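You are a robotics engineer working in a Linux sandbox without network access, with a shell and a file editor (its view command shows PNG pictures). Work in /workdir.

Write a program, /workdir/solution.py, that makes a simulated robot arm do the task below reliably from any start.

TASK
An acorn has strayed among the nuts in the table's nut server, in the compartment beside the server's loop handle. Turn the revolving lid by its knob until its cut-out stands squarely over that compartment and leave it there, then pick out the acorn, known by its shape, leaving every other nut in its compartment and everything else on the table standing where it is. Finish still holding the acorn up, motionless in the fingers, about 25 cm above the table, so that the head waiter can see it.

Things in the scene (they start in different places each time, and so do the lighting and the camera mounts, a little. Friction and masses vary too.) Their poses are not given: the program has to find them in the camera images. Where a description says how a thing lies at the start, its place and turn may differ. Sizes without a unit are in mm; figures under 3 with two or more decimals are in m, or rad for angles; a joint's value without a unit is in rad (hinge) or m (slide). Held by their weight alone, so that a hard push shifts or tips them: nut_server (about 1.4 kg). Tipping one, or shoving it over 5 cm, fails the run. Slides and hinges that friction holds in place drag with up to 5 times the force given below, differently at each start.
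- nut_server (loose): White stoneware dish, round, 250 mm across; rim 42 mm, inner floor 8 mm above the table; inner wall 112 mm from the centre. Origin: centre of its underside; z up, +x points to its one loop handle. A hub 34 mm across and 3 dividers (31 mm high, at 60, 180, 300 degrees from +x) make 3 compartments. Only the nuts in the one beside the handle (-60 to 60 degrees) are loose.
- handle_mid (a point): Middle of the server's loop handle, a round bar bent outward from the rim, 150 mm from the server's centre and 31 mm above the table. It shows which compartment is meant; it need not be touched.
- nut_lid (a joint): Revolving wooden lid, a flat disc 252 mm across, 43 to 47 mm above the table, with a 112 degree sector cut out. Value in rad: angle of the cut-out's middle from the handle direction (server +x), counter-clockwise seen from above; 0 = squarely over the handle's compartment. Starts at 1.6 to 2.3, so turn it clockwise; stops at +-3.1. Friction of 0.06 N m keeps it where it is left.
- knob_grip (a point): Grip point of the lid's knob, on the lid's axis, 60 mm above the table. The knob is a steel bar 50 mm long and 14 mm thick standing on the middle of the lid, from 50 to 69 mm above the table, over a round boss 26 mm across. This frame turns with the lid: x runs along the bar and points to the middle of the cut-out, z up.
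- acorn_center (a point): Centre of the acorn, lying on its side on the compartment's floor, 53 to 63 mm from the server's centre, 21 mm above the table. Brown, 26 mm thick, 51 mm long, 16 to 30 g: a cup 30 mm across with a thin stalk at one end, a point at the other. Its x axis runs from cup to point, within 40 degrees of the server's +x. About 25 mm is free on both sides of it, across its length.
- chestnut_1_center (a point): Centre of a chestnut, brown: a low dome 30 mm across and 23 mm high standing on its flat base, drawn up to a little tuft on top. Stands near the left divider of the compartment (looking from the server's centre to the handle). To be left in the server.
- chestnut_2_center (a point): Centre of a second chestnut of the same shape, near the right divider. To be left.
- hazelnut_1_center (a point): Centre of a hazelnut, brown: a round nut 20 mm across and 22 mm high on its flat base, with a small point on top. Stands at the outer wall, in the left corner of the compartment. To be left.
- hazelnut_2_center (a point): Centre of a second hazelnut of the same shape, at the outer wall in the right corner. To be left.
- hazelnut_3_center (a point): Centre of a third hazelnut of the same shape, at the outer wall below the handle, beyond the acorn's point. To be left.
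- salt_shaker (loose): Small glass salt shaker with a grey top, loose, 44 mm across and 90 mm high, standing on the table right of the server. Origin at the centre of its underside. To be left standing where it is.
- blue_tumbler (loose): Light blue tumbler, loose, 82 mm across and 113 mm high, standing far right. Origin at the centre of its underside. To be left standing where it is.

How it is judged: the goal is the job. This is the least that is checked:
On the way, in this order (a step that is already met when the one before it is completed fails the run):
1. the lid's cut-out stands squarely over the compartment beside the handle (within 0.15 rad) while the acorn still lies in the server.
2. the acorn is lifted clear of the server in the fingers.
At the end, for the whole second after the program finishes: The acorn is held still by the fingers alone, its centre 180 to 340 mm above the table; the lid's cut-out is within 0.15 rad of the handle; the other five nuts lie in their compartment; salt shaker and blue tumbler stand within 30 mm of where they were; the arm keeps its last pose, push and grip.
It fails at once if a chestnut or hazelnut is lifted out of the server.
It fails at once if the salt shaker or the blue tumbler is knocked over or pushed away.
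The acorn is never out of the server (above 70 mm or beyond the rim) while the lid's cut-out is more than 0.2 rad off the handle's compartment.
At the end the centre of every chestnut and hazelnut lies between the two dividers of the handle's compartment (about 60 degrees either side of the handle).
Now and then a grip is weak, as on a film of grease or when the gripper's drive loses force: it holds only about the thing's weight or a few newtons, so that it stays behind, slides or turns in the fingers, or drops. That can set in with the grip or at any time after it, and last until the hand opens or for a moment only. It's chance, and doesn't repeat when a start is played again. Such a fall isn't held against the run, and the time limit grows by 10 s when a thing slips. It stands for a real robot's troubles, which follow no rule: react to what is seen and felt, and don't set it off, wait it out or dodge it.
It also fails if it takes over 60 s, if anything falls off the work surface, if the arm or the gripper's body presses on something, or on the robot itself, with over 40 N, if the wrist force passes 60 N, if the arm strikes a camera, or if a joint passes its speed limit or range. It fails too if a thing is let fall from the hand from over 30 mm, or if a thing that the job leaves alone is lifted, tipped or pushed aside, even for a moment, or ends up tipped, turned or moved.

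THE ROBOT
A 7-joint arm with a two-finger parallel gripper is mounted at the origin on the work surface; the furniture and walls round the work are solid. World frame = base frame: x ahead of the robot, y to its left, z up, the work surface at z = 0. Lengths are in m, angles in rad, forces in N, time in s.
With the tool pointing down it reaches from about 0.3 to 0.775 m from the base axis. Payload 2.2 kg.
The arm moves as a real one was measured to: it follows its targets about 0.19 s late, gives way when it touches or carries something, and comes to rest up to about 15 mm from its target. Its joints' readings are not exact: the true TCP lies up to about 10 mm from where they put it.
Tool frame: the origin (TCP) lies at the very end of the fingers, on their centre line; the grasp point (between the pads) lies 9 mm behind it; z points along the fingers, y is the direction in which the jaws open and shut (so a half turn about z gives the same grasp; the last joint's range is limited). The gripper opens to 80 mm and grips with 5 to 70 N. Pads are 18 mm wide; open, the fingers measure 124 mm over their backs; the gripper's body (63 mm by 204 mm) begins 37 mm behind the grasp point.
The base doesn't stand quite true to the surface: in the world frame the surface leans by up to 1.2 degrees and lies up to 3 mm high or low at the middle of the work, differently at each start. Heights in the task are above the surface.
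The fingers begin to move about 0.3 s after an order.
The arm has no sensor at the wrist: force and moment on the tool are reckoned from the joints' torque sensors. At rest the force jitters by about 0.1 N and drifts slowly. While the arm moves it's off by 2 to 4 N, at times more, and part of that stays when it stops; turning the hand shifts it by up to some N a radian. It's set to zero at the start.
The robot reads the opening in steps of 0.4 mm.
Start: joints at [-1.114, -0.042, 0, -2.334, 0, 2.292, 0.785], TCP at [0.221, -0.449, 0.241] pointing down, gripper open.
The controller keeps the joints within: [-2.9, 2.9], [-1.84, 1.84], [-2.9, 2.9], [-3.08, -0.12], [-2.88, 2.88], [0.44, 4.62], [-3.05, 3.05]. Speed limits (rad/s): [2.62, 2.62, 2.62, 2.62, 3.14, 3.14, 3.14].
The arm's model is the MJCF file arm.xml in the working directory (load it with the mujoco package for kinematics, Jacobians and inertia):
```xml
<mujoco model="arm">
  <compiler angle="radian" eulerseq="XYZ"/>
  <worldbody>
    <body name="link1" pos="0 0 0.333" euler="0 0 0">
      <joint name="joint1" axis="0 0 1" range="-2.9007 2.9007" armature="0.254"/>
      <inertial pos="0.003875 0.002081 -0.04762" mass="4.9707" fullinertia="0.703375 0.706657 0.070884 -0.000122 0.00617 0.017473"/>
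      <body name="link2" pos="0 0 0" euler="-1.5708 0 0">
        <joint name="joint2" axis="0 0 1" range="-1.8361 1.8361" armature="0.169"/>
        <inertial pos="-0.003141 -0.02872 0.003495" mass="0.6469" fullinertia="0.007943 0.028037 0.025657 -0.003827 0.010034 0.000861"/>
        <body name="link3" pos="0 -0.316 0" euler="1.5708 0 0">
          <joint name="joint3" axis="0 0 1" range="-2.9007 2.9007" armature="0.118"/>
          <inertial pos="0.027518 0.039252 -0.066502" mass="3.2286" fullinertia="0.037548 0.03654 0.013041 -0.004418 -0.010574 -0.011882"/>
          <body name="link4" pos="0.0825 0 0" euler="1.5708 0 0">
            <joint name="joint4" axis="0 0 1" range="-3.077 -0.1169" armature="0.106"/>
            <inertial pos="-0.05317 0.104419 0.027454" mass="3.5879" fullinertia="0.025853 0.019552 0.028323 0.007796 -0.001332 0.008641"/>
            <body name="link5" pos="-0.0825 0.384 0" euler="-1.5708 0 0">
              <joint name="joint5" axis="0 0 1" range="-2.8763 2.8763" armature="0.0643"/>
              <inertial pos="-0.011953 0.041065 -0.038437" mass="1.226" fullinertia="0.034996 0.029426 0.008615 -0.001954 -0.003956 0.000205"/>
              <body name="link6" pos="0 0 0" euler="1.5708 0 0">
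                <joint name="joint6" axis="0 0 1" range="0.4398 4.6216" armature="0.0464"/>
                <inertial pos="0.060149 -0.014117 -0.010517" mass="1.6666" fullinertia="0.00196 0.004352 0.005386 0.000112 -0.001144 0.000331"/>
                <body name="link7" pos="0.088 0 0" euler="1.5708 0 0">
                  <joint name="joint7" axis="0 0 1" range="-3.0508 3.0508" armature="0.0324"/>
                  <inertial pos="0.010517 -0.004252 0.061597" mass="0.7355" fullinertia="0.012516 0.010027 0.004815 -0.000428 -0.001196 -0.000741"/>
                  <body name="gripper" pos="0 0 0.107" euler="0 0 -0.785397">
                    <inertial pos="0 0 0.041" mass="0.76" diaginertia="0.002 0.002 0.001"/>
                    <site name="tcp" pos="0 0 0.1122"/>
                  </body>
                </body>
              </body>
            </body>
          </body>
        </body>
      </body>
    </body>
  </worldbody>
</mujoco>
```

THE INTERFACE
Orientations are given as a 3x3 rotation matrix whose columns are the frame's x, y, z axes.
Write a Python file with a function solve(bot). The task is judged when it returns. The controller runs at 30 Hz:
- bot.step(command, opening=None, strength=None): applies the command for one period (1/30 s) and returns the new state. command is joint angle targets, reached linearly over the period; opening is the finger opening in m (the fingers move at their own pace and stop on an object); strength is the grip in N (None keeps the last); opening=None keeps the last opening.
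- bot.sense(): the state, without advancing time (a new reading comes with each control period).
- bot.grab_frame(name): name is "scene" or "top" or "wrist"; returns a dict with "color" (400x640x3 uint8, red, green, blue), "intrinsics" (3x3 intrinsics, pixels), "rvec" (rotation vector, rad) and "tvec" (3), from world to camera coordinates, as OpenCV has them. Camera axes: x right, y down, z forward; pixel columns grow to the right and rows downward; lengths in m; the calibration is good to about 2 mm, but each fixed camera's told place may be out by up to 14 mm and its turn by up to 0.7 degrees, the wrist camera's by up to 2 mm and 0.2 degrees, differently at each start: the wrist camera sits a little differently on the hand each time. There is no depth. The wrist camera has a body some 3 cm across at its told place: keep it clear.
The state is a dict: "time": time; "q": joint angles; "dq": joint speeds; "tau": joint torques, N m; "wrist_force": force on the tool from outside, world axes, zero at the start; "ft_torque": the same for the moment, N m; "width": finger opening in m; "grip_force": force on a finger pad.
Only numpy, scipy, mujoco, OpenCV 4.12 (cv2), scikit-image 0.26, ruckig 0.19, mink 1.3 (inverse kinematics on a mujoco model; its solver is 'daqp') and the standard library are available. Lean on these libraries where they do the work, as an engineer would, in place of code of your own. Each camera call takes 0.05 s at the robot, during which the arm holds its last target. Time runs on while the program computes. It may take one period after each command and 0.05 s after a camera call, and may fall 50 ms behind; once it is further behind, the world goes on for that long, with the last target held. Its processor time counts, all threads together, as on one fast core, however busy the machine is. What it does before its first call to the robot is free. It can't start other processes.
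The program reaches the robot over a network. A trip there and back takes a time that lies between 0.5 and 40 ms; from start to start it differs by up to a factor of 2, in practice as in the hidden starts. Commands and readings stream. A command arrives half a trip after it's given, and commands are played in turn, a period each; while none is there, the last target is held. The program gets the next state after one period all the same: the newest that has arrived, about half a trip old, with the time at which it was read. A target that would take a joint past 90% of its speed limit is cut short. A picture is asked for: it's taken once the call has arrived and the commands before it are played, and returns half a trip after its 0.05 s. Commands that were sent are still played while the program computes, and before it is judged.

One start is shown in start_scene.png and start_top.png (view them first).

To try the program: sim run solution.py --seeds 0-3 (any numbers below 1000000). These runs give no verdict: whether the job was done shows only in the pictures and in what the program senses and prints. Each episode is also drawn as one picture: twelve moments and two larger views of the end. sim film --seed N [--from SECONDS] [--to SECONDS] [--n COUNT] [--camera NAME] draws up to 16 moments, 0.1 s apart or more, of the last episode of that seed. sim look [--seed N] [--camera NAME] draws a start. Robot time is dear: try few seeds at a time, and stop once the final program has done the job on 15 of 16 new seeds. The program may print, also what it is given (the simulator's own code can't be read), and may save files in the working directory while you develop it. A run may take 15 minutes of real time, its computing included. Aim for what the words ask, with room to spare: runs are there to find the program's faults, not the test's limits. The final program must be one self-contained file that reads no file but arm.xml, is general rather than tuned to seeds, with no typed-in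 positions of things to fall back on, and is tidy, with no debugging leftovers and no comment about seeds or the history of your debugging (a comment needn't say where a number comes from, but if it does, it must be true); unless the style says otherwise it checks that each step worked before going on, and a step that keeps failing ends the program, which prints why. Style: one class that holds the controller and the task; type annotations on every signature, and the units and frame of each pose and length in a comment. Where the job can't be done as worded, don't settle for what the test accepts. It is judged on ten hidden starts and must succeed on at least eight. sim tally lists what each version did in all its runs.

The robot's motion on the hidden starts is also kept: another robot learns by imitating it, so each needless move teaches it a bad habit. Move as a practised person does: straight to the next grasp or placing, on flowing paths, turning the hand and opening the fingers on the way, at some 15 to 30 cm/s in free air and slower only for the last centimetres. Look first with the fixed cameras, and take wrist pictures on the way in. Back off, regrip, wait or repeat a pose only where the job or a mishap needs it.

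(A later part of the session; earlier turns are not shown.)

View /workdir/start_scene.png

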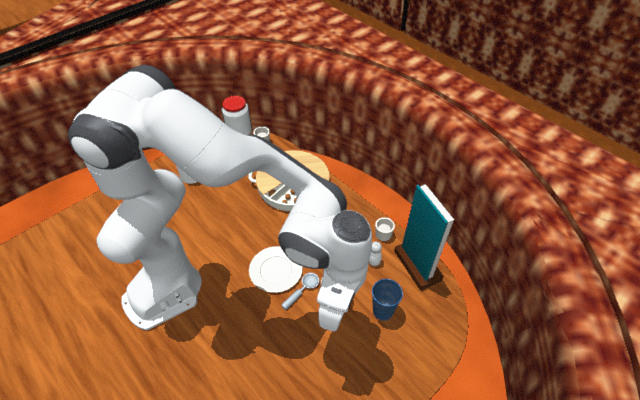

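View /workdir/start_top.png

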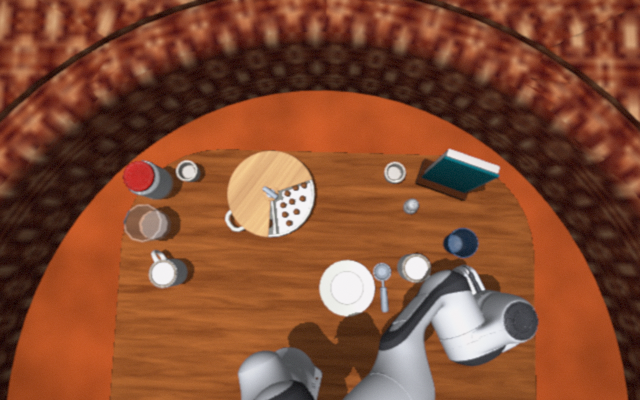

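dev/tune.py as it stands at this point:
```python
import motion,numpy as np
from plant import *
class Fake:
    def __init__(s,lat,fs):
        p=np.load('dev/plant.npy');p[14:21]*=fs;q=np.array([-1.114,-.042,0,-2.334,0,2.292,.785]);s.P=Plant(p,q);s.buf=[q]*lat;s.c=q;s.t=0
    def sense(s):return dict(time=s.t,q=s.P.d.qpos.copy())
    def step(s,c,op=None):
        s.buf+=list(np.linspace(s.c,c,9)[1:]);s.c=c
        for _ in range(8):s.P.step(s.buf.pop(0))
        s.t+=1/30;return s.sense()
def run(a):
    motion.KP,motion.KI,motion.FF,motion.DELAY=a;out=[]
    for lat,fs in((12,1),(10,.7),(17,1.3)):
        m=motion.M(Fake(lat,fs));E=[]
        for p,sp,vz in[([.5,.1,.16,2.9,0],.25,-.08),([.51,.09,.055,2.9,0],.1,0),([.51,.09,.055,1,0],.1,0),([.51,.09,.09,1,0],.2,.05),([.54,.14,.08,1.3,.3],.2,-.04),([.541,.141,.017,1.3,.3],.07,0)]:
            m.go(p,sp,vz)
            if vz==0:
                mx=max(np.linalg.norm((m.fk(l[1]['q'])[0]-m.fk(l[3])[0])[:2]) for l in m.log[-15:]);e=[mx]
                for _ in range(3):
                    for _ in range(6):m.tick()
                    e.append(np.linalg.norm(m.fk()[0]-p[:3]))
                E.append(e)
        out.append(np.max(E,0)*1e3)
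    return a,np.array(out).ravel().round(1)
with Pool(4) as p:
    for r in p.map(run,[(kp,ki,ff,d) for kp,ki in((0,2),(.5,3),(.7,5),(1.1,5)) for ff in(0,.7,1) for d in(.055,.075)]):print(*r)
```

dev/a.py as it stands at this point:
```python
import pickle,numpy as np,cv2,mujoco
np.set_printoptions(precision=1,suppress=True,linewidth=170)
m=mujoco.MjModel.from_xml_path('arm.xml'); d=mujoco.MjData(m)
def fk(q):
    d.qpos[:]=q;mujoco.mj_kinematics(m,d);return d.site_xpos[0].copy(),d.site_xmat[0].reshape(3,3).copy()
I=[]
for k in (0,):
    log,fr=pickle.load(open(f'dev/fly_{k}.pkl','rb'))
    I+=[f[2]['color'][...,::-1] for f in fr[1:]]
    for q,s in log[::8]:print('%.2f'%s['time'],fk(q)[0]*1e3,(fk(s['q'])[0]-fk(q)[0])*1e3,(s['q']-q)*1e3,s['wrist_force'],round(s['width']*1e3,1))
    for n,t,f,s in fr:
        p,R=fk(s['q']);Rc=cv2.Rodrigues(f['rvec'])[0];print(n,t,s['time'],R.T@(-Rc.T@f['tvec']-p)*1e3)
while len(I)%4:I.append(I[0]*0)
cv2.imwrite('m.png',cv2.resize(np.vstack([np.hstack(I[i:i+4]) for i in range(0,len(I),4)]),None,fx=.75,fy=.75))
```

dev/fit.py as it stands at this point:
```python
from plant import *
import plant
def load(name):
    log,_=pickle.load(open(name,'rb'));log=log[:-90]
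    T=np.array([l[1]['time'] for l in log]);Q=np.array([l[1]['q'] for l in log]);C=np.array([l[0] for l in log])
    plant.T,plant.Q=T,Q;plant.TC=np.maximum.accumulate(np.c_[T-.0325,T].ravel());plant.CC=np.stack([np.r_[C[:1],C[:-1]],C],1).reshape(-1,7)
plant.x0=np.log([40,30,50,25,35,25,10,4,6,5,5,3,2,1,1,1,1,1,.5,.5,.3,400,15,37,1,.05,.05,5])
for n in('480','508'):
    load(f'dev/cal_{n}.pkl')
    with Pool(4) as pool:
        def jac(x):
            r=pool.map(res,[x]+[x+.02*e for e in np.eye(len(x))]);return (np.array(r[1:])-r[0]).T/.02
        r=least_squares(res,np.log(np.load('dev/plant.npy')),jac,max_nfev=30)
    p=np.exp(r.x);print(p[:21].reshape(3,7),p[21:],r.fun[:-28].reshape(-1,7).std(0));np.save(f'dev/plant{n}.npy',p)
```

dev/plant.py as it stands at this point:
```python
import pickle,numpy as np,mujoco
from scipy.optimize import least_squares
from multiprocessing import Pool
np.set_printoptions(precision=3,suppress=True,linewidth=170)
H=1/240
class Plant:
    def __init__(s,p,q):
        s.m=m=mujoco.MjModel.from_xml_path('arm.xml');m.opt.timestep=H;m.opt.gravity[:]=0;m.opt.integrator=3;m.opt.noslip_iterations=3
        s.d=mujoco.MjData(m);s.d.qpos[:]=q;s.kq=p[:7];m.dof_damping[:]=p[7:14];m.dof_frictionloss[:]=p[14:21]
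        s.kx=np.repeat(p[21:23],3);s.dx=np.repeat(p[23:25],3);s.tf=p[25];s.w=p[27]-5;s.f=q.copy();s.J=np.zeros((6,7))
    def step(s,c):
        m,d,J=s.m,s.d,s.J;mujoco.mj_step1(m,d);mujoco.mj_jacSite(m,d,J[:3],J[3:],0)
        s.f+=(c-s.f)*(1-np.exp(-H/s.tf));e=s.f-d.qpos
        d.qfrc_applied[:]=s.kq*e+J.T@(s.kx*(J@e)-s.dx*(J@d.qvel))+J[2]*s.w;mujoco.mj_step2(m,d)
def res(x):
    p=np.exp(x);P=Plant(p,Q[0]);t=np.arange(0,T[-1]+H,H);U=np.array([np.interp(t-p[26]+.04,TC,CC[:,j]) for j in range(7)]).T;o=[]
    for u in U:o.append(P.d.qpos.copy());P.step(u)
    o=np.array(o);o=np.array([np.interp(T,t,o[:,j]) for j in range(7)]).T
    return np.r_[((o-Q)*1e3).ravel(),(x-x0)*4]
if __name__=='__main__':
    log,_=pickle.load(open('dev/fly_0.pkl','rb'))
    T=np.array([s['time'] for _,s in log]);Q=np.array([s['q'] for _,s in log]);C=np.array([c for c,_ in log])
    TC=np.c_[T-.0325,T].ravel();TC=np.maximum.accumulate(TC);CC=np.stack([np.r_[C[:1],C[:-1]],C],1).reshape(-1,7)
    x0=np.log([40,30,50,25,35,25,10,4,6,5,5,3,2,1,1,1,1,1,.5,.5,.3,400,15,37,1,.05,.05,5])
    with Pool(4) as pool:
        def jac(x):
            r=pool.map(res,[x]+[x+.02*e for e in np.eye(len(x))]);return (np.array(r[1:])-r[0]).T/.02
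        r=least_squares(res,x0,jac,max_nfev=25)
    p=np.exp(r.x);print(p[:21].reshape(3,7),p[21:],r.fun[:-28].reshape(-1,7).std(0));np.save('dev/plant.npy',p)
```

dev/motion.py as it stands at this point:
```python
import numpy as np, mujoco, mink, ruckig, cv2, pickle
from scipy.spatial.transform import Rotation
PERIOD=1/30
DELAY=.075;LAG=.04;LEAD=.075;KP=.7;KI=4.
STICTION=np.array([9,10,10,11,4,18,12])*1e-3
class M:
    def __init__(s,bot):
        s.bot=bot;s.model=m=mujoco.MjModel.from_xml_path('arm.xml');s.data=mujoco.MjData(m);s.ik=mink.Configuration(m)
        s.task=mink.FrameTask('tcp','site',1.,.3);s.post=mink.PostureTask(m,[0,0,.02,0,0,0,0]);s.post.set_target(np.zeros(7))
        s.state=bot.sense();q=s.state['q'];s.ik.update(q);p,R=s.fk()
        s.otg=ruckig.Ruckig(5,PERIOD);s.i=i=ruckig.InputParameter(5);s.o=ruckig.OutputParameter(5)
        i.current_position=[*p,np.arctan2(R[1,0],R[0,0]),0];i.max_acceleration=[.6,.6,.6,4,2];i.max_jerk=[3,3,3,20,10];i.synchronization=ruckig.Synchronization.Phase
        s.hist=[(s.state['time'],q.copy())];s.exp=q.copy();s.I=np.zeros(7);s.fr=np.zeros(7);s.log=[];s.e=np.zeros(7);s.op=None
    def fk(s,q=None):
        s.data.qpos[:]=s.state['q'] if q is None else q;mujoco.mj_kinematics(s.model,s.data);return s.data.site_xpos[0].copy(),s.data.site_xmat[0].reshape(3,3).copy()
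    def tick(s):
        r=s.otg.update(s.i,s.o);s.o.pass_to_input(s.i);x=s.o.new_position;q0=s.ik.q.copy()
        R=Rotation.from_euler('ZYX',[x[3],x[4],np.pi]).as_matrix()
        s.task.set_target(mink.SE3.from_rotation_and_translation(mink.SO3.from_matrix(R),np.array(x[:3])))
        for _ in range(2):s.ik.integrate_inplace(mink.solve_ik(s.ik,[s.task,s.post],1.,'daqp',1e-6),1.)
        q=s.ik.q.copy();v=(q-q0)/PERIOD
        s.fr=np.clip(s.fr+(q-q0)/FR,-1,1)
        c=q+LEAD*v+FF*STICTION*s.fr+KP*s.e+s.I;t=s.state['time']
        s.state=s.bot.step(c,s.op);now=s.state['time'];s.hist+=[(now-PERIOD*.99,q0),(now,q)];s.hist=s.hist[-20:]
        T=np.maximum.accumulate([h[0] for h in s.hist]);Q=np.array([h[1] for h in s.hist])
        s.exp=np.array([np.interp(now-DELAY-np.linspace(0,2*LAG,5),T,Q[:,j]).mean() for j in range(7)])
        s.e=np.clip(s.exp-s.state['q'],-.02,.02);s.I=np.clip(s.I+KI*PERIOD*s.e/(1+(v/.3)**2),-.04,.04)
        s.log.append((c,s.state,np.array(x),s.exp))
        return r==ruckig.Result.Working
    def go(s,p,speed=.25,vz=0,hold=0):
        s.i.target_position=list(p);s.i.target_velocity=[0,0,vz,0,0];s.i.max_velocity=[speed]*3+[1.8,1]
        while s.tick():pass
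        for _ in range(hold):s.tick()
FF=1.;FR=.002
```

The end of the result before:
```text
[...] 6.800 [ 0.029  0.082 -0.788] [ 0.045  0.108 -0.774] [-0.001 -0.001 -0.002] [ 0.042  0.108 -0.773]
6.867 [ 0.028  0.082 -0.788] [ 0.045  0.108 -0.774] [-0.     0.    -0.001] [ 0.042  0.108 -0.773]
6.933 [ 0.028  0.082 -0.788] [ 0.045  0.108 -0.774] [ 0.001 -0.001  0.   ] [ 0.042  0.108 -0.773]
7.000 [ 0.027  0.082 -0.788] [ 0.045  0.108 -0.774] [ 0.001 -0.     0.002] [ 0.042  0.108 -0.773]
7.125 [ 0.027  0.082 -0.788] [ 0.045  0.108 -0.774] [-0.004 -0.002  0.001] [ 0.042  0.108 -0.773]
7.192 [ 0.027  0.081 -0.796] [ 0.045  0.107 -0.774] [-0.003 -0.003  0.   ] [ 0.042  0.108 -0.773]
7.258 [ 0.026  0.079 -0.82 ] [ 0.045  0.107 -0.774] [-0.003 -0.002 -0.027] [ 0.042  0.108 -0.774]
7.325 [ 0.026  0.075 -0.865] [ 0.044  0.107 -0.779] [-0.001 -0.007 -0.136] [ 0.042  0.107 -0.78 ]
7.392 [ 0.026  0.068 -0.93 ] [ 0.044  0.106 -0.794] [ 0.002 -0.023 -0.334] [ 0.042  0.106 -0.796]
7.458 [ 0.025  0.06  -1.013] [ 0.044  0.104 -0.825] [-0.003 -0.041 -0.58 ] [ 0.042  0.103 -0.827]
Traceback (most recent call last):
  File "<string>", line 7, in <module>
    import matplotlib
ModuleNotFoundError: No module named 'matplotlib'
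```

```bash
cd /workdir; (sed '/^for n in/,$d' dev/fit.py; cat <<'E'
load('dev/cal_480.pkl');r=res(np.log(np.load('dev/plant.npy')))[:-28].reshape(-1,7)
for t,x,q in zip(plant.T[::12],r[::12],plant.Q[::12]):print(round(t,2),x.round(1),q[6].round(2))
E
) > dev/c.py; python dev/c.py
```

```text
0.14 [ 0.   0.   0.  -1.4 -0.  -0.   0. ] 0.79
0.54 [-2.   0.6 -0.9  1.1 -0.  -0.2 -2.4] 0.78
0.94 [ 0.3 -1.  -1.3 -2.7  0.1  0.5 -2.2] 0.77
1.34 [ 1.4  1.3  0.2  0.6  2.7  0.5 -2. ] 0.77
1.74 [ 4.5 -0.3  0.2  2.5  3.8 -1.2  3.3] 0.81
2.14 [ 4.5 -0.6  1.1  1.1  3.8  1.3  3.9] 0.84
2.54 [ 2.  -0.9  3.8  0.9  3.1  1.   3.8] 0.84
2.94 [ 0.9 -1.3  2.2 -1.8  0.4  0.9  0.4] 0.83
3.4 [-0.9 -1.3  2.2 -2.3  0.4  0.9 -1.2] 0.83
3.8 [-1.1 -3.   2.   2.2  0.4 -1.1 -1.7] 0.83
4.2 [-0.7 -1.8 -0.3  0.5  0.4  0.4 -2.6] 0.83
4.6 [-0.7  1.2 -0.3 -0.2  0.4  0.6 -2.6] 0.83
5.07 [-0.2  0.8 -0.8 -0.2  0.4  0.6 -3. ] 0.83
5.47 [ 0.1  0.2 -1.4 -0.3  0.3  0.6 -2.4] 0.54
5.87 [ 0.2  0.4 -1.4 -2.6  0.3  0.6 -3.1] -0.16
6.27 [ 0.2 -0.2 -1.4 -2.4  0.4 -3.8 -3.5] -0.71
6.67 [ 0.3 -0.1 -1.4 -2.4  0.4 -3.3 -3.1] -0.77
7.12 [-0.1 -0.  -1.4 -2.4  0.4 -3.1 -3.1] -0.77
7.52 [-0.5  0.5 -1.8 -2.4  0.4 -3.  -3.1] -0.87
7.92 [-1.6  1.7 -2.6 -3.5  0.3 -0.9 -4.2] -1.46
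8.32 [-1.4  2.8 -2.9 -2.   0.3  1.  -5.2] -2.11
8.72 [-1.3  2.4 -2.4 -2.3  0.4  2.9 -5.3] -2.27
9.12 [-1.2  2.4 -1.7 -2.   0.4  2.9 -4.8] -2.28
9.59 [-0.7  1.  -1.7 -1.8  0.4  2.9 -4.8] -2.28
9.99 [-0.5 -4.  -1.7  1.8  0.4  2.5 -4.8] -2.28
10.39 [-0.3 -0.  -1.7 -0.5  0.4  3.7 -4.8] -2.28
10.79 [-0.2  0.3 -1.7 -0.6  0.4  3.5 -4.8] -2.28
11.25 [-0.2  0.1 -2.6  1.3 -0.8  1.3 -3.5] -2.21
11.65 [  0.5  -1.4  -4.3  -0.7 -50.3   0.8 140.1] -1.54
12.05 [  2.9   0.7  -3.3  -2.  -28.6  -3.  258.8] -0.71
12.45 [  2.4   1.1  -1.8   0.3 -22.1  -3.9  21.4] -0.26
12.85 [  2.4   0.8  -3.5  -1.1 -20.8  -2.2   7.2] -0.24
13.31 [ 3.   0.9 -2.1 -1.7  0.4 -2.5 -1.4] -0.22
13.71 [  5.6   0.9  -1.7  -1.   26.5  -4.1 -15.2] -0.0
14.11 [  3.    0.5  -1.6   0.3  22.3  -3.5 -12. ] 0.53
14.51 [  1.9  -0.6  -4.7  -1.1 -11.9   1.5   9.1] 1.25
14.91 [  0.1   0.7  -0.6  -0.4 -32.2   2.9 155.9] 2.05
15.31 [  0.1   0.1  -0.6   0.3 -18.4   0.6  42.9] 2.8
15.71 [ -0.3  -0.1  -0.3  -1.2 -15.1   3.3   8.6] 2.91
16.18 [ -0.4  -0.2   0.3  -1.6 -15.1   3.4   8.6] 2.91
16.58 [  0.4  -1.4   4.2  -0.  -14.6   3.5   9.7] 2.8
16.98 [   2.3   -2.3    1.    -0.2   34.9    8.  -101.8] 2.11
17.38 [   2.     2.1   -1.8    1.4   31.6    7.3 -237.2] 1.29
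17.77 [  3.2   2.6  -1.7  -1.1  15.9   0.9 -19.8] 0.86
```

```bash
cd /workdir; sed -i 's/+J\[2\]\*s.w;mujoco/+J[2]*s.w;d.qfrc_applied[6]-=0;mujoco/; s/mujoco.mj_step2(m,d)/v=d.qvel[6];m.dof_frictionloss[6]=s.f7+(50 if abs(v)>2.07 else 0)*(abs(v)-2.07)\&1 if 0 else s.f7;mujoco.mj_step2(m,d)/' /dev/null
cat > dev/fit.py <<'E'
from plant import *
import plant
def load(name,a,b):
    log,_=pickle.load(open(name,'rb'));log=[l for l in log if a<l[1]['time']<b]
    T=np.array([l[1]['time'] for l in log])-a;Q=np.array([l[1]['q'] for l in log]);C=np.array([l[0] for l in log])
    return T,Q,np.maximum.accumulate(np.c_[T-.0325,T].ravel()),np.stack([np.r_[C[:1],C[:-1]],C],1).reshape(-1,7)
D=[load('dev/fly_0.pkl',0,99),load('dev/cal_480.pkl',0,11.2),load('dev/cal_508.pkl',0,11.2)]
plant.x0=np.log([40,30,50,25,35,25,10,4,6,5,5,3,2,1,1,1,1,1,.5,.5,.3,400,15,37,1,.05,.05,5])
def R(x):
    o=[]
    for d in D:plant.T,plant.Q,plant.TC,plant.CC=d;o.append(res(x))
    return np.concatenate(o)
with Pool(4) as pool:
    def jac(x):
        r=pool.map(R,[x]+[x+.02*e for e in np.eye(len(x))]);return (np.array(r[1:])-r[0]).T/.02
    r=least_squares(R,np.log(np.load('dev/plant.npy')),jac,max_nfev=30)
p=np.exp(r.x);print(p[:21].reshape(3,7),p[21:],r.fun.std());np.save('dev/plant.npy',p)
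E
OMP_NUM_THREADS=1 python dev/fit.py
```

```text
[[ 62.729  51.202  45.268  35.157 273.724  33.004  18.84 ]
 [  8.055   9.743   8.995   6.297   5.079   2.883   2.083]
 [  1.115   1.212   0.775   0.871   0.296   1.041   0.548]] [327.488  23.342  23.323   3.005   0.019   0.105   2.258] 1.1931969966464278
sed: couldn't edit /dev/null: not a regular file
```

```bash
cd /workdir; python - <<'E'
s=open('dev/motion.py').read()
a=s.index("        s.fr=np.clip");b=s.index("        s.log.append")
s=s[:a]+'''        g=G;acc=(v-s.v)/PERIOD;s.v=v;J=np.zeros((6,7));d=s.ik.data;mujoco.mj_jacSite(s.model,d,J[:3],J[3:],0);mujoco.mj_forward(s.model,d);Ma=np.zeros(7);mujoco.mj_mulM(s.model,d,Ma,acc)
        K=np.diag([63,51,45,35,55,33,19])+J.T@np.diag([330]*3+[23]*3)@J;D=np.diag([8,9.7,9,6.3,4,2.9,2.1])+J.T@np.diag([23]*3+[3]*3)@J
        tau=g[0]*Ma+g[1]*D@v+g[2]*np.array([1.1,1.2,.8,.9,.3,1,.55])*np.tanh(v/g[3]+s.e/g[4])+J[2]*2.7
        c=q+np.linalg.solve(K,tau)+g[5]*s.e+g[6]*s.de+s.I
        s.state=s.bot.step(c,s.op);now=s.state['time'];s.hist+=[(now-PERIOD*.99,np.r_[q0,v]),(now,np.r_[q,v])];s.hist=s.hist[-20:]
        T=np.maximum.accumulate([h[0] for h in s.hist]);Q=np.array([h[1] for h in s.hist])
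        ex=np.array([np.interp(now-g[7],T,Q[:,j]) for j in range(14)]);s.exp=ex[:7];s.de=np.clip(ex[7:]-s.state['dq'],-.2,.2)
        s.e=np.clip(s.exp-s.state['q'],-.02,.02);s.I=np.clip(s.I+g[8]*PERIOD*np.clip(s.e,-g[9],g[9]),-.03,.03)
'''+s[b:]
s=s.replace("q.copy())];s.exp","np.r_[q,0*q])];s.v=0*q;s.de=0*q;s.exp")
open('dev/motion.py','w').write(s)
E
cat > dev/tune.py <<'E'
import motion,numpy as np
from plant import *
class Fake:
    def __init__(s,k):
        s.r=r=np.random.default_rng(k);p=np.load('dev/plant.npy');p[4]=45;p[14:21]*=r.uniform(.75,1.25,7);p[:14]*=np.tile(r.uniform(.85,1.15,7),2);p[27]+=r.normal()*.7;q=np.array([-1.114,-.042,0,-2.334,0,2.292,.785]);s.P=Plant(p,q);s.buf=[q]*[15,13,22,18][k%4];s.c=q;s.t=0
    def sense(s):return dict(time=s.t,q=s.P.d.qpos.copy(),dq=s.P.d.qvel+s.r.normal(size=7)*.002)
    def step(s,c,op=None):
        s.buf+=list(np.linspace(s.c,c,9)[1:]);s.c=c
        for _ in range(8):s.P.step(s.buf.pop(0))
        s.t+=1/30;return s.sense()
def run(a,ks=range(4)):
    motion.G=a;out=[]
    for k in ks:
        m=motion.M(Fake(k));E=[];y=[0,-2.5][k%2]
        for p,sp,vz in[([.5,.1,.16,2.9+y,0],.25,-.08),([.51,.09,.055,2.9+y,0],.1,0),([.51,.09,.055,1+y,0],.1,0),([.51,.09,.09,1+y,0],.2,.05),([.54,.14,.08,1.3+y,.3],.2,-.04),([.541,.141,.017,1.3+y,.3],.07,0)]:
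            m.go(p,sp,vz)
            if vz==0:
                mx=max(np.linalg.norm((m.fk(l[1]['q'])[0]-m.fk(l[3])[0])[:2]) for l in m.log[-15:]);e=[mx]
                for _ in range(4):
                    for _ in range(5):m.tick()
                    e.append(np.linalg.norm(m.fk()[0]-p[:3]))
                e.append(np.mean([np.linalg.norm(l[1]['dq']) for l in m.log[-10:]])*.04)
                E.append(e)
        out.append(np.mean(E,0)*1e3)
    return np.array(out)
if __name__=='__main__':
  mu=np.log([.9,.95,.8,.01,.005,.4,.04,.09,2,.004]);sd=np.array([.2,.1,.2,.6,.6,.6,.6,.15,.6,.6]);r=np.random.default_rng(0)
  with Pool(4) as p:
    for it in range(14):
        X=mu+sd*r.normal(size=(32,10));X[0]=mu;c=np.array([o.mean() for o in p.map(run,np.exp(X))]);b=X[c.argsort()[:8]];mu=b.mean(0);sd=.6*sd+.4*b.std(0);print(c[0].round(2),c.min().round(2),np.exp(mu),flush=True)
  print(np.exp(mu).tolist());print(run(np.exp(mu),range(4,12)))
E
time OMP_NUM_THREADS=1 python dev/tune.py
```

```text
0.75 0.6 [0.877 0.931 0.857 0.008 0.005 0.437 0.035 0.091 1.435 0.005]
0.72 0.45 [0.834 0.982 0.917 0.007 0.005 0.431 0.042 0.094 2.491 0.005]
0.48 0.44 [0.827 0.97  0.996 0.005 0.005 0.405 0.048 0.094 3.211 0.006]
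0.45 0.45 [0.859 0.941 0.987 0.005 0.003 0.478 0.047 0.097 3.529 0.006]
0.46 0.43 [0.88  0.933 1.005 0.005 0.003 0.418 0.058 0.094 3.543 0.006]
0.42 0.42 [0.867 0.911 1.013 0.005 0.003 0.42  0.057 0.096 3.418 0.005]
0.42 0.42 [0.86  0.917 0.983 0.005 0.002 0.509 0.064 0.095 3.163 0.005]
0.41 0.38 [0.867 0.908 0.977 0.004 0.002 0.481 0.072 0.094 3.302 0.006]
0.39 0.39 [0.88  0.885 0.978 0.004 0.002 0.464 0.068 0.093 3.49  0.006]
0.38 0.36 [0.882 0.874 0.977 0.004 0.002 0.447 0.076 0.094 3.644 0.006]
0.37 0.35 [0.903 0.853 0.978 0.003 0.001 0.468 0.081 0.094 3.607 0.007]
0.36 0.33 [0.889 0.849 0.979 0.004 0.001 0.468 0.076 0.094 3.539 0.008]
0.34 0.33 [0.903 0.838 0.977 0.004 0.001 0.509 0.077 0.094 3.504 0.008]
0.33 0.33 [0.91  0.835 0.974 0.004 0.001 0.507 0.074 0.094 3.583 0.007]
[0.9101254545286082, 0.8346957014814753, 0.974085784299479, 0.004322796278444094, 0.00098751838950038, 0.5071997029118788, 0.07425187260704194, 0.09433443522309479, 3.583128196090146, 0.007092328960436745]
[[0.555 0.159 0.175 0.201 0.225 0.226]
 [0.2   0.262 0.259 0.264 0.267 0.23 ]
 [0.488 1.009 0.372 0.393 0.318 0.402]
 [0.384 0.731 0.797 0.637 0.434 0.293]
 [0.296 0.346 0.334 0.321 0.315 0.212]
 [0.269 0.277 0.292 0.307 0.296 0.234]
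 [0.713 0.925 1.123 0.766 0.762 1.589]
 [0.248 0.403 0.362 0.16  0.238 0.348]]

real	1m22.627s
user	5m20.255s
sys	0m0.358s
```

```bash
cd /workdir; cat > solution.py <<'E'
"""Turn the nut server's lid over the handle's compartment, pick out the acorn and hold it up.

Units are m, rad, N and s, and pixels where said. Frames:
  world  the arm's base frame, z up
  tool   origin at the TCP, z along the fingers, y across the jaws
  lid    origin at the middle of the lid's top face, x to the middle of the cut-out, z up
A hand pose is [x, y, z, yaw, tilt]: the TCP in the world (m), the heading of tool x (rad) and
the lean of the wrist towards that heading (rad; 0 = fingers straight down).
A lid pose is [x, y, z, heading, roll, pitch]: the lid frame in the world (m, rad).
"""
from __future__ import annotations

from collections import deque
from typing import Any, Callable

import cv2
import mink
import mujoco
import numpy as np
import ruckig
from numpy.typing import ArrayLike
from scipy.ndimage import gaussian_filter1d, uniform_filter1d
from scipy.optimize import least_squares
from scipy.spatial.transform import Rotation

# A picture: "rgb" (float image), "K" (intrinsics, pixels), "R" (rotation, world to camera),
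# "eye" (camera centre, world, m) and "clear" (1 where no finger hides the scene).
View = dict[str, np.ndarray]

# The arm's servo, fitted to its recorded response.
PERIOD = 1 / 30                                                    # s
SERVO_DELAY = 0.095                                                # s
JOINT_STIFFNESS = np.diag([63.0, 51, 45, 35, 55, 33, 19])          # N m/rad
JOINT_DAMPING = np.diag([8.0, 9.7, 9, 6.3, 4, 2.9, 2.1])           # N m s/rad
TOOL_STIFFNESS = np.diag([330.0] * 3 + [23.0] * 3)                 # N/m, N m/rad
TOOL_DAMPING = np.diag([23.0] * 3 + [3.0] * 3)                     # N s/m, N m s/rad
JOINT_FRICTION = np.array([1.05, 1.15, 0.75, 0.85, 0.28, 0.95, 0.5])  # N m
SAG_FORCE = 2.7                                                    # N, world -z

# Motion.
FREE_SPEED, NEAR_SPEED, FINE_SPEED = 0.25, 0.15, 0.07              # m/s
FREE_SPIN, LID_SPIN = 1.7, 1.2                                     # rad/s
WRIST_RANGE = 2.93                                                 # rad, usable range of joint 7
ATTEMPTS = 4

# The hand (m, tool frame). PAD_CORNER is the outer tip corner of a black pad on the camera's
# side, with y counted from the pad's gripping face.
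PAD_CORNER = np.array([0.0078, 0.0103, -0.003])
OPENING = 0.041

# The server (m; heights are above the table).
LID_RADIUS, LID_TOP, LID_THICKNESS = 0.126, 0.047, 0.004
CUT_HALF_ANGLE = np.radians(56)
LID_START = (1.6, 2.3)                                             # rad, cut-out from the handle
LID_TOLERANCE = 0.06                                               # rad
HANDLE_REACH, HANDLE_BEND, HANDLE_HEIGHT = 0.150, 0.029, 0.031
KNOB_LENGTH, KNOB_THICKNESS, KNOB_TOP = 0.050, 0.014, 0.069
KNOB_TIP_HEIGHT = 0.054                                            # fingertips clear the boss
KNOB_GRIP = 50.0                                                   # N


class AcornPicker:
    """The arm's controller, the vision and the task."""

    def __init__(self, bot: Any) -> None:
        cv2.setNumThreads(1)
        self.bot = bot
        self.model = mujoco.MjModel.from_xml_path("arm.xml")
        self.sensed = mink.Configuration(self.model)
        self.planned = mink.Configuration(self.model)
        self.tcp_task = mink.FrameTask("tcp", "site", position_cost=1.0, orientation_cost=0.3)
        self.elbow_task = mink.PostureTask(self.model, [0, 0, 0.02, 0, 0, 0, 0])
        self.elbow_task.set_target(np.zeros(7))

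        self.state = bot.sense()
        self.planned.update(self.state["q"])
        position, axes = self.tool()
        self.generator = ruckig.Ruckig(5, PERIOD)                  # runs on hand poses
        self.path, self.path_step = ruckig.InputParameter(5), ruckig.OutputParameter(5)
        self.path.current_position = [*position, np.arctan2(axes[1, 0], axes[0, 0]), 0.0]
        self.path.max_acceleration = [0.6, 0.6, 0.6, 3.5, 2.0]
        self.path.max_jerk = [3.0, 3.0, 3.0, 18.0, 10.0]
        self.path.synchronization = ruckig.Synchronization.Phase
        self.aim(self.path.current_position, FREE_SPEED)

        # Recent planned states, as rows of [time, 7 joint angles, 7 joint speeds].
        self.history = deque([np.r_[self.state["time"], self.state["q"], np.zeros(7)]], maxlen=16)
        self.lag = np.zeros(14)         # planned less sensed joint angles (rad) and speeds (rad/s)
        self.trim = np.zeros(7)         # rad, integral of the angle lag
        self.yielding = False           # whether the arm gives way to what the hand holds

        self.camera_shift = np.zeros(3)  # m, camera axes: wrist camera's true less told place
        self.lid = np.zeros(6)           # lid pose
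        self.handle = 0.0                # rad, world heading of the handle

    # ------------------------------------------------------------------ geometry

    @staticmethod
    def wrap(angle: float) -> float:
        """The same angle (rad) within +-pi."""
        return (angle + np.pi) % (2 * np.pi) - np.pi

    @staticmethod
    def direction(heading: ArrayLike) -> np.ndarray:
        """Level unit vectors for headings (rad)."""
        return np.stack([np.cos(heading), np.sin(heading), np.zeros(np.shape(heading))], axis=-1)

    @staticmethod
    def hand_axes(yaw: float, tilt: float) -> np.ndarray:
        """The tool's axes in the world for a hand pose's yaw and tilt (rad)."""
        return Rotation.from_euler("ZYX", [yaw, tilt, np.pi]).as_matrix()

    @staticmethod
    def lid_axes(lid: np.ndarray) -> np.ndarray:
        """The lid frame's axes in the world for a lid pose."""
        return Rotation.from_euler("zxy", lid[3:]).as_matrix()

    def server_point(self, offset: ArrayLike, height: float) -> np.ndarray:
        """World points (m) at level offsets (m, world axes) from the server's axis and at a
        height (m) above the table."""
        lean = self.lid_axes(self.lid * [1, 1, 1, 0, 1, 1])
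        return self.lid[:3] + np.add(offset, [0, 0, height - LID_TOP]) @ lean.T

    # ---------------------------------------------------------------- controller

    def tool(self) -> tuple[np.ndarray, np.ndarray]:
        """The sensed TCP position (world, m) and tool axes (world)."""
        self.sensed.update(self.state["q"])
        frame = self.sensed.get_transform_frame_to_world("tcp", "site")
        return frame.translation(), frame.rotation().as_matrix()

    def pose(self) -> np.ndarray:
        """The hand pose that the plan has got to."""
        return np.array(self.path.current_position)

    def aim(self, pose: ArrayLike, speed: float, climb: float = 0.0, spin: float = FREE_SPIN) -> None:
        """Bend the path towards a hand pose, to pass it at `climb` (m/s, world z)."""
        self.path.target_position = list(pose)
        self.path.target_velocity = [0.0, 0.0, climb, 0.0, 0.0]
        self.path.max_velocity = [speed, speed, speed, spin, 0.8]

    def servo_lead(self, speed: np.ndarray, acceleration: np.ndarray, slip: np.ndarray) -> np.ndarray:
        """How far (rad) the joint targets must lead the plan to overcome inertia, damping, sag
        and friction; `slip` is the share of each joint's friction to overcome, with its sign."""
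        data, jacobian, inertial = self.planned.data, np.zeros((6, 7)), np.zeros(7)
        mujoco.mj_forward(self.model, data)
        mujoco.mj_jacSite(self.model, data, jacobian[:3], jacobian[3:], self.model.site("tcp").id)
        mujoco.mj_mulM(self.model, data, inertial, acceleration)
        damping = JOINT_DAMPING + jacobian.T @ TOOL_DAMPING @ jacobian
        torque = 0.9 * (inertial + damping @ speed) + JOINT_FRICTION * slip + SAG_FORCE * jacobian[2]
        return np.linalg.solve(JOINT_STIFFNESS + jacobian.T @ TOOL_STIFFNESS @ jacobian, torque)

    def tick(self, opening: float | None = None, strength: float | None = None) -> bool:
        """Follow the path for one period, with any order for the fingers (m, N). Returns whether
        some of the path is left."""
        result = self.generator.update(self.path, self.path_step)
        self.path_step.pass_to_input(self.path)
        pose, before = self.pose(), self.history[-1]
        self.tcp_task.set_target(mink.SE3.from_rotation_and_translation(
            mink.SO3.from_matrix(self.hand_axes(*pose[3:])), pose[:3]))
        for _ in range(2):
            step = mink.solve_ik(self.planned, [self.tcp_task, self.elbow_task], 1.0, "daqp", 1e-6)
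            self.planned.integrate_inplace(step, 1.0)
        angles = self.planned.q.copy()
        speed = (angles - before[1:8]) / PERIOD

        corrected = np.arange(7) == 6 if self.yielding else np.ones(7)
        error = np.clip(self.lag[:7], -0.02, 0.02) * corrected
        speed_error = np.clip(self.lag[7:], -0.2, 0.2) * corrected
        self.trim = np.clip(self.trim + 3.3 * PERIOD * np.clip(error, -0.006, 0.006), -0.03, 0.03)
        slip = np.tanh(speed / 0.005 + error / 0.003)
        lead = self.servo_lead(speed, (speed - before[8:]) / PERIOD, slip)
        command = angles + lead + 0.45 * error + 0.06 * speed_error + self.trim
        self.state = self.bot.step(command, opening, strength)

        now = self.state["time"]
        self.history.append(np.r_[max(now - PERIOD, before[0]), before[1:8], speed])
        self.history.append(np.r_[now, angles, speed])
        times, *columns = np.transpose(self.history)
        due = [np.interp(now - SERVO_DELAY, times, column) for column in columns]
        self.lag = due - np.r_[self.state["q"], self.state["dq"]]
        return result == ruckig.Result.Working

    def move(self, pose: ArrayLike, speed: float, climb: float = 0.0, spin: float = FREE_SPIN,
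             until: Callable[[], bool] = bool) -> bool:
        """Run the path to a hand pose (see aim). Returns False if `until` cut it short."""
        self.aim(pose, speed, climb, spin)
        while self.tick():
            if until():
                return False
        return True

    def wait(self, done: Callable[[], bool], timeout: float) -> bool:
        """Keep the controller running until `done`, or for `timeout` (s) at most."""
        deadline = self.state["time"] + timeout
        while not done():
            if self.state["time"] >= deadline:
                return False
            self.tick()
        return True

    def distance_to(self, pose: np.ndarray) -> float:
        """How far (m) the sensed TCP is from a hand pose."""
        return float(np.linalg.norm(self.tool()[0] - pose[:3]))

    def lower_onto(self, pose: np.ndarray) -> bool:
        """Go down the last centimetres to a hand pose. Returns False if something is in the way."""
        forces = deque([self.state["wrist_force"][2]], maxlen=15)  # N, world z

        def blocked() -> bool:
            forces.append(self.state["wrist_force"][2])
            return forces[-1] - min(forces) > 8.0

        return self.move(pose, FINE_SPEED, until=blocked)

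    def grip(self, strength: float) -> float:
        """Shut the fingers with `strength` (N) and return the opening (m) at which they stop."""
        widths = deque(maxlen=4)
        start = self.state["width"]

        def stopped() -> bool:
            widths.append(self.state["width"])
            return len(widths) == 4 and np.ptp(widths) < 0.0005 and widths[-1] < start - 0.002

        self.tick(0.0, strength)
        self.wait(stopped, 1.5)
        return self.state["width"]

    def release(self) -> None:
        """Open the fingers until they are clear of what they held."""
        clear = min(self.state["width"] + 0.006, OPENING - 0.002)  # m
        self.tick(OPENING)
        if not self.wait(lambda: self.state["width"] > clear, 1.5):
            raise RuntimeError("the fingers do not open")
        self.yielding = False

    # -------------------------------------------------------------------- vision

    def look(self, camera: str) -> View:
        """Take a picture."""
        frame = self.bot.grab_frame(camera)
        rotation = cv2.Rodrigues(np.asarray(frame["rvec"], float))[0]
        view = {"rgb": frame["color"].astype(np.float32) + 1, "K": np.asarray(frame["intrinsics"]),
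                "R": rotation, "eye": -rotation.T @ np.ravel(frame["tvec"]),
                "clear": np.ones(frame["color"].shape[:2], np.float32)}
        if camera == "wrist" and self.mount:
            view["eye"] += rotation.T @ self.camera_shift
            for side in (-1, 1):
                finger = (FINGER_HULL + [0, self.state["width"] / 2, 0]) * [1, side, 1]
                outline = cv2.convexHull(self.project(self.mount, finger).astype(np.int32))
                cv2.fillConvexPoly(view["clear"], outline, 0)
        return view

    @staticmethod
    def project(view: View, points: np.ndarray) -> np.ndarray:
        """Pixels of points (m, in the frame in which the view's pose is given)."""
        rays = (points - view["eye"]) @ (view["K"] @ view["R"]).T
        return rays[..., :2] / rays[..., 2:]

    @staticmethod
    def sample(image: np.ndarray, pixels: np.ndarray) -> np.ndarray:
        """An image's values on a 2-D array of pixels; 0 outside the image."""
        return cv2.remap(image, pixels.astype(np.float32), None, cv2.INTER_LINEAR)

    @staticmethod
    def paleness(rgb: np.ndarray) -> np.ndarray:
        """Green over red, which shadows leave alone: low on the table, high on lid and dish."""
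        return rgb[..., 1] / np.maximum(rgb[..., 0], 1)

    @staticmethod
    def whiteness(rgb: np.ndarray) -> np.ndarray:
        """From 0 on wood and nuts to 1 on stoneware and steel, lit or shaded."""
        return np.clip((rgb[..., 2] / np.maximum(rgb[..., 0], 1) - 0.58) / 0.26, 0, 1)

    def calibrate_wrist_camera(self) -> None:
        """With the arm at rest, find the camera's true place on the hand from the two pads."""
        view = self.look("wrist")
        position, axes = self.tool()
        mount = {"K": view["K"], "R": view["R"] @ axes, "eye": axes.T @ (view["eye"] - position)}
        shade = cv2.GaussianBlur(np.log(view["rgb"][..., 0] + 9), (0, 0), 0.8)
        shifts = np.mgrid[-16:16.1:0.4, -16:16.1:0.4].reshape(2, -1).T  # pixels
        normal_matrix, normal_vector, sharpness = np.zeros((3, 3)), np.zeros(3), []
        for side in (-1, 1):
            corner = (PAD_CORNER + [0, self.state["width"] / 2, 0]) * [1, side, 1]  # m, tool
            score = np.zeros(len(shifts))
            for edge, across in (([0, -0.009 * side, 0], [0, -1.2]), ([0, 0, -0.014], [1.2 * side, 0])):
                pixels = shifts[:, None] + self.project(mount, np.linspace(corner, corner + edge, 12)[1:])
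                contrast = self.sample(shade, pixels + across) - self.sample(shade, pixels - across)
                score += np.sqrt(contrast.mean(axis=1).clip(0))
            pixel = self.project(mount, corner) + shifts[score.argmax()]
            ray = np.linalg.solve(mount["K"] @ mount["R"], [*pixel, 1])
            off_ray = np.eye(3) - np.outer(ray, ray) / (ray @ ray)
            normal_matrix += off_ray
            normal_vector += off_ray @ corner
            sharpness.append(score.max())
        shift = np.linalg.solve(normal_matrix, normal_vector) - mount["eye"]  # m, tool
        if min(sharpness) > 0.8 and np.linalg.norm(shift) < 0.005:
            mount["eye"] += shift
            self.camera_shift = mount["R"] @ shift
        else:
            print("The pads are not seen clearly: using the wrist camera's told place.")
        self.mount = mount

    def find_disc(self, view: View, around: np.ndarray, reach: float) -> np.ndarray:
        """World x, y (m) of the pale, lid-sized disc within `reach` (m) of `around` (world, m)."""
        cell, half = 0.003, 50                                     # m, cells
        radius = np.hypot(*np.mgrid[-half:half + 1, -half:half + 1]) * cell
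        template = np.sign(LID_RADIUS - radius) * (abs(radius - LID_RADIUS) < 0.022)
        span = round(reach / cell)
        grid = np.dstack(np.mgrid[-span - half:span + half + 1, -span - half:span + half + 1]) * cell
        pixels = self.project(view, np.dstack([grid + around, np.full(grid.shape[:2], LID_TOP)]))
        pale = np.clip((self.paleness(self.sample(view["rgb"], pixels)) - 0.67) / 0.1, -1, 1)
        score = cv2.matchTemplate(pale * self.sample(view["clear"], pixels),
                                  template.astype(np.float32), cv2.TM_CCORR)
        return around + (np.array(np.unravel_index(score.argmax(), score.shape)) - span) * cell

    def find_cut_out(self, view: View) -> float:
        """Rough world heading (rad) of the sector in which the white dish shows."""
        headings = np.radians(np.arange(360))
        ring = np.linspace(0.04, 0.12, 20)[:, None, None] * self.direction(headings)
        pixels = self.project(view, self.server_point(ring, LID_TOP))
        white = (self.whiteness(self.sample(view["rgb"], pixels)) > 0.75) - 0.3
        votes = (white * self.sample(view["clear"], pixels)).mean(axis=0)
        width = round(np.degrees(2 * CUT_HALF_ANGLE))
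        return headings[uniform_filter1d(votes, width, mode="wrap").argmax()]

    def find_handle(self, view: View, around: float, reach: float) -> float | None:
        """World heading (rad) of the handle within `reach` of `around`; None unless seen whole."""
        headings = around + np.arange(-reach, reach, 0.005)
        loop = HANDLE_REACH + HANDLE_BEND * (np.exp(1j * np.linspace(-1.1, 1.1, 21)) - 1)  # m, x + iy
        offsets = abs(loop)[:, None] * self.direction(headings[:, None] + np.angle(loop))
        pixels = self.project(view, self.server_point(offsets, HANDLE_HEIGHT))
        score = self.whiteness(self.sample(view["rgb"], pixels)).mean(axis=1)
        peak = (score - 0.7 * score.max()).clip(0) * (abs(headings - headings[score.argmax()]) < 0.2)
        if score.max() < 0.4 or self.sample(view["clear"], pixels)[peak > 0].min() < 1:
            return None
        return float(np.average(headings, weights=peak))

    def lid_edges(self, view: View, lid: np.ndarray, reach: int) -> tuple[np.ndarray, ...]:
        """Search `reach` pixels either side of the outline of a lid pose. Returns the outline points
        that were found (m, lid frame), their pixels and the image normals there."""
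        outward = self.direction(np.linspace(CUT_HALF_ANGLE + 0.05, 2 * np.pi - CUT_HALF_ANGLE - 0.05, 90))
        points = LID_RADIUS * outward
        for side in (-1, 1):
            points = np.r_[points, np.outer(np.linspace(0.033, 0.117, 22), self.direction(side * CUT_HALF_ANGLE))]
            outward = np.r_[outward, self.direction(np.full(22, side * (CUT_HALF_ANGLE - np.pi / 2)))]
        on_rim = np.arange(len(points)) < 90
        axes = self.lid_axes(lid)
        side_shows = np.sum(((view["eye"] - lid[:3]) @ axes - points) * outward, axis=1) > 0
        points[side_shows, 2] = -LID_THICKNESS
        pixels = self.project(view, lid[:3] + points @ axes.T)
        along = self.project(view, lid[:3] + (points + 0.001 * np.cross(outward, [0, 0, 1])) @ axes.T) - pixels
        normals = along[:, ::-1] * [1, -1] / np.linalg.norm(along, axis=1, keepdims=True)

        steps = np.arange(-reach, reach + 0.1, 0.5)
        lines = pixels[:, None] + normals[:, None] * steps[:, None]
        rgb = self.sample(view["rgb"], lines)
        hue = np.where(on_rim[:, None], -self.paleness(rgb), rgb[..., 2] / np.maximum(rgb[..., 1], 1))
        slope = gaussian_filter1d(hue, 2, axis=1, order=1)[:, 5:-5]
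        best = slope.argmax(axis=1) + 5
        found = (slope.max(axis=1) > 0.01) & (self.sample(view["clear"], lines).min(axis=1) == 1)
        # The change of hue picks the edge out; the blend of the colours across it places it.
        blend = np.take_along_axis(rgb, (best[:, None] + np.arange(-5, 6))[..., None], axis=1)
        blend = blend - blend[:, -1:]
        inside = np.sum(blend * blend[:, :1], axis=2) / (np.sum(blend[:, :1] ** 2, axis=2) + 1e-6)
        pixels += normals * (steps[best] + (inside.clip(0, 1).sum(axis=1) - 5.5) / 2)[:, None]
        return points[found], pixels[found], normals[found]

    def fit_lid(self, view: View, reaches: tuple[int, ...], height_doubt: float, lean_doubt: float) -> bool:
        """Refine the lid pose on its outline, with searches of shrinking reach (pixels). The doubts
        (m, rad) say how freely height and lean may change. Returns whether the outline matched."""
        doubt = np.array([0.02, 0.02, height_doubt, 0.2, lean_doubt, lean_doubt])

        def misfit(lid: np.ndarray, points: np.ndarray, pixels: np.ndarray, normals: np.ndarray) -> np.ndarray:
            drawn = self.project(view, lid[:3] + points @ self.lid_axes(lid).T)
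            return np.r_[np.sum((drawn - pixels) * normals, axis=1), (lid - self.lid) / doubt]

        lid = self.lid
        for reach in reaches:
            fit = least_squares(misfit, lid, args=self.lid_edges(view, lid, reach), loss="cauchy",
                                f_scale=reach / 10, x_scale=[1, 1, 1, 10, 10, 10], max_nfev=6)
            lid = fit.x
        matched = abs(fit.fun[:-6]) < 1.2
        if matched.sum() < 25 or matched.mean() < 0.55:
            return False
        self.lid = lid
        return True

    def survey(self) -> None:
        """Find the server, its cut-out and its handle with the fixed cameras."""
        for camera in ("top", "top", "scene"):
            view = self.look(camera)
            self.lid = np.r_[self.find_disc(view, WORKSPACE_MIDDLE, WORKSPACE_REACH), LID_TOP, 0, 0, 0]
            self.lid[3] = self.find_cut_out(view)
            if self.fit_lid(view, (8, 6), 0.0002, 0.001):
                handle = self.find_handle(view, self.lid[3] - np.mean(LID_START), np.ptp(LID_START))
                if handle is not None:
                    self.handle = handle
                    return
        raise RuntimeError("the fixed cameras do not show the nut server and its handle")

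    def inspect_server(self) -> None:
        """Find the server anew in a wrist picture from well above it."""
        for _ in range(ATTEMPTS):
            view = self.look("wrist")
            self.lid[:2] = self.find_disc(view, self.lid[:2], 0.05)
            self.lid[3] += self.wrap(self.find_cut_out(view) - self.lid[3])
            if self.fit_lid(view, (20, 10, 6), 0.01, 0.01):
                handle = self.find_handle(view, self.handle, 0.4)
                if handle is not None:
                    self.handle = handle
                return
            self.wait(bool, 0.25)
        raise RuntimeError("the wrist camera does not show the lid")

    # ---------------------------------------------------------------------- task

    def yaw_range(self, position: np.ndarray) -> tuple[float, float]:
        """The least and greatest yaw (rad) that joint 7 allows with the TCP at `position` (world, m)."""
        middle = np.arctan2(position[1], position[0]) + np.pi / 4
        return middle - WRIST_RANGE, middle + WRIST_RANGE

    def knob_pose(self, height: float) -> np.ndarray:
        """The hand pose with the jaws across the knob and the TCP `height` (m) above the table."""
        return np.r_[self.server_point(0.0, height), self.lid[3] + self.half_turns * np.pi, 0.0]

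    def reach_server(self) -> None:
        """Fly over the knob, with the hand the way round that leaves the wrist most room."""
        low, high = self.yaw_range(self.lid)
        needed = np.array([self.lid[3], self.handle - 0.45])
        self.half_turns = max(range(-4, 4), key=lambda n: min(needed.min() + n * np.pi - low, high - needed.max() - n * np.pi))
        above = self.knob_pose(OVERVIEW_HEIGHT)
        self.aim(above, FREE_SPEED)
        self.tick(OPENING)
        self.move(above, FREE_SPEED, until=lambda: self.distance_to(above) < 0.05)
        self.inspect_server()

    def turn_lid(self) -> None:
        self.move(self.knob_pose(0.10), NEAR_SPEED, -FINE_SPEED)
        self.fit_lid(self.look("wrist"), (12, 6), 0.001, 0.002)
        grasp = self.knob_pose(KNOB_TIP_HEIGHT)
        if self.lower_onto(grasp):
            self.grip(KNOB_GRIP)
            self.yielding = True
            self.lid[3] = self.handle
            grasp[3] = self.knob_pose(0)[3]
            self.move(grasp, FINE_SPEED, spin=LID_SPIN)
            self.release()

    def run(self) -> None:
        self.survey()
        self.calibrate_wrist_camera()
        self.reach_server()
        self.turn_lid()
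        self.move(self.knob_pose(.075), NEAR_SPEED, .1)
        t = .28*np.cos(self.half_turns*np.pi)
        for z in (.11,.07):
            self.move(np.r_[self.server_point(.058*self.direction(self.handle),z),self.pose()[3],t],NEAR_SPEED)
            self.fit_lid(self.look("wrist"), (20,10, 6), 0.001, 0.002)
        self.wait(bool,.4);self.look("wrist")
        self.move(self.knob_pose(.24), FREE_SPEED)
        self.inspect_server()


def solve(bot: Any) -> None:
    """Do the task, or print why it was given up."""
    try:
        AcornPicker(bot).run()
    except RuntimeError as error:
        print(f"Stopped: {error}.")
E
python - <<'E'
s=open('solution.py').read()
s=s.replace("OPENING = 0.041\n","""FINGER_HULL = np.array([[x, y, z] for z, back in ((0.002, 0.018), (-0.045, 0.030))
                        for x in (-0.012, 0.012) for y in (-0.002, back)])  # encloses a finger
OPENING = 0.041
""").replace("ATTEMPTS = 4\n","""WORKSPACE_MIDDLE, WORKSPACE_REACH = np.array([0.45, 0.0]), 0.40    # m, world: the area searched
OVERVIEW_HEIGHT = 0.18                                             # m, TCP above the table
ATTEMPTS = 4
""").replace("        self.camera_shift = np.zeros(3)","        self.mount: View = {}            # the wrist camera's \"K\", \"R\" and \"eye\" in the tool frame\n        self.camera_shift = np.zeros(3)").replace("heading of the handle\n","heading of the handle\n        self.half_turns = 0              # from the cut-out's heading to the hand's yaw on the knob\n",1)
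open('solution.py','w').write(s)
E
cat > dev/tail.py <<'E'

import pickle,time as _t
np.set_printoptions(precision=4,suppress=True,linewidth=170)
_solve=solve
class Rec:
    def __init__(s,b):s.b=b;s.log=[];s.fr=[];s.o=None;s.ev=[]
    def sense(s):return s.b.sense()
    def step(s,c,o=None,g=None):
        r=s.b.step(c,o,g);s.log.append((c,r,s.o.pose(),s.o.lag.copy()));return r
    def grab_frame(s,n):
        f=s.b.grab_frame(n);o=s.o;s.fr.append((n,{k:np.copy(getattr(o,k)) if k=='lid' else getattr(o,k) for k in('lid','handle','mount','camera_shift','half_turns','state')},f));return f
def _w(n):
    f=getattr(AcornPicker,n)
    def g(self,*a,**k):
        self.bot.o=self;t=_t.process_time();r=f(self,*a,**k)
        x={'fit_lid':self.lid,'calibrate_wrist_camera':self.camera_shift*1e3,'grip':(self.tool()[0]-self.pose()[:3])*1e3,'find_handle':self.lid[3]}.get(n,'')
        self.bot.ev.append(f"{self.state['time']:.2f} {n} {r} {x} cpu={_t.process_time()-t:.3f}");return r
    setattr(AcornPicker,n,g)
for _n in('survey','fit_lid','find_handle','calibrate_wrist_camera','grip','lower_onto','release','find_acorn','plan_grasp'):
    if hasattr(AcornPicker,_n):_w(_n)
def solve(bot):
    r=Rec(bot)
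    try:_solve(r)
    finally:
        k=int(abs(r.fr[0][2]['tvec'][0])*1e7);print('KEY',k);pickle.dump((r.log,r.fr,r.ev),open(f'dev/r_{k}.pkl','wb'))
E
cat > dev/go.py <<'E'
import subprocess,sys,re,os,pickle
open('dev/rec.py','w').write(open('solution.py').read()+''.join(open(f).read() for f in sys.argv[2:])+open('dev/tail.py').read())
o=subprocess.run(['sim','run','dev/rec.py','--seeds',sys.argv[1]],capture_output=True,text=True)
for l in (o.stdout+o.stderr).splitlines():
    m=re.match(r'seed (\d+):',l)
    if m:s=m[1]
    if 'KEY' in l:
        os.rename(f'dev/r_{l.split()[-1]}.pkl',f'dev/s{s}.pkl');print('\n'.join('      '+e for e in pickle.load(open(f'dev/s{s}.pkl','rb'))[2]))
    else:print(l)
E
cat > dev/off.py <<'E'
import sys;sys.path.insert(0,'.')
from solution import *
import pickle,time
np.set_printoptions(precision=4,suppress=True,linewidth=170)
class B:
    def __init__(s,st):s.st=st
    def sense(s):return s.st
    def grab_frame(s,n):return s.f
if __name__=='__main__':
  for n,k in(('fly_0',4),('cal_480',2),('cal_508',5)):
    log,fr=pickle.load(open(f'dev/{n}.pkl','rb'));b=B(fr[0][3]);a=AcornPicker(b);b.f=fr[0][2];t=time.time();a.survey();print(a.lid,a.handle,time.time()-t)
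    b.f=fr[1][2] if k!=4 else pickle.load(open('dev/probe_0.pkl','rb'))['wrist'];t=time.time();a.calibrate_wrist_camera();print(a.camera_shift,time.time()-t)
    b.f=fr[k][2];a.state=fr[k][3];t=time.time();a.inspect_server();print(a.lid,a.handle,time.time()-t)
  for i in range(1,9):
    b.f=dict(fr[0][2],color=cv2.imread(f'pics/look_{i}.png')[...,::-1]);a.survey();print(a.lid,a.handle,a.lid[3]-a.handle)
E
python dev/off.py
```

```text
[ 0.4909  0.1065  0.047   4.1232 -0.      0.    ] 2.311016426717291 0.059484243392944336
[-0.     -0.0015 -0.0002] 0.006155729293823242
[ 0.5049  0.084   0.0493  4.1473 -0.017  -0.0001] 2.311016426717291 0.019780635833740234
[ 0.4812  0.0201  0.047   3.3908  0.     -0.    ] 1.7131585394479527 0.02900385856628418
[-0.0016 -0.0007  0.0006] 0.005457162857055664
[ 0.4842  0.0239  0.0478  3.3761 -0.002  -0.0229] 1.7124004073617678 0.013017892837524414
[ 0.5074  0.0065  0.047   2.902  -0.      0.    ] 0.8666887311888123 0.02210712432861328
[-0.0015  0.0002 -0.0017] 0.005446910858154297
[ 0.5215 -0.0065  0.0525  2.9127 -0.0073  0.007 ] 0.8666887311888123 0.014065742492675781
[ 0.5082 -0.0644  0.047   2.9377 -0.     -0.    ] 0.7182232471991007 2.219521725129166
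[ 0.5327  0.0939  0.047   4.1145 -0.      0.    ] 2.298015575817786 1.8164459980450527
[ 0.5083 -0.0451  0.047   2.9032 -0.      0.0001] 0.8694637893968716 2.033738423274735
[ 0.5009  0.0175  0.047   3.3773 -0.      0.    ] 1.663445309388112 1.7138431317406997
[ 0.5074  0.0065  0.047   2.902  -0.      0.    ] 0.8666887311888123 2.0352765130420734
[ 0.5223  0.0568  0.047   2.8569 -0.      0.0001] 1.181418601659145 1.6754645699406394
[ 0.5062 -0.02    0.047   3.6296 -0.      0.0001] 1.2809681185613866 2.348592436602077
[ 0.5338  0.0966  0.047   2.9118  0.     -0.    ] 1.0990201446960357 1.8127482235918022
```

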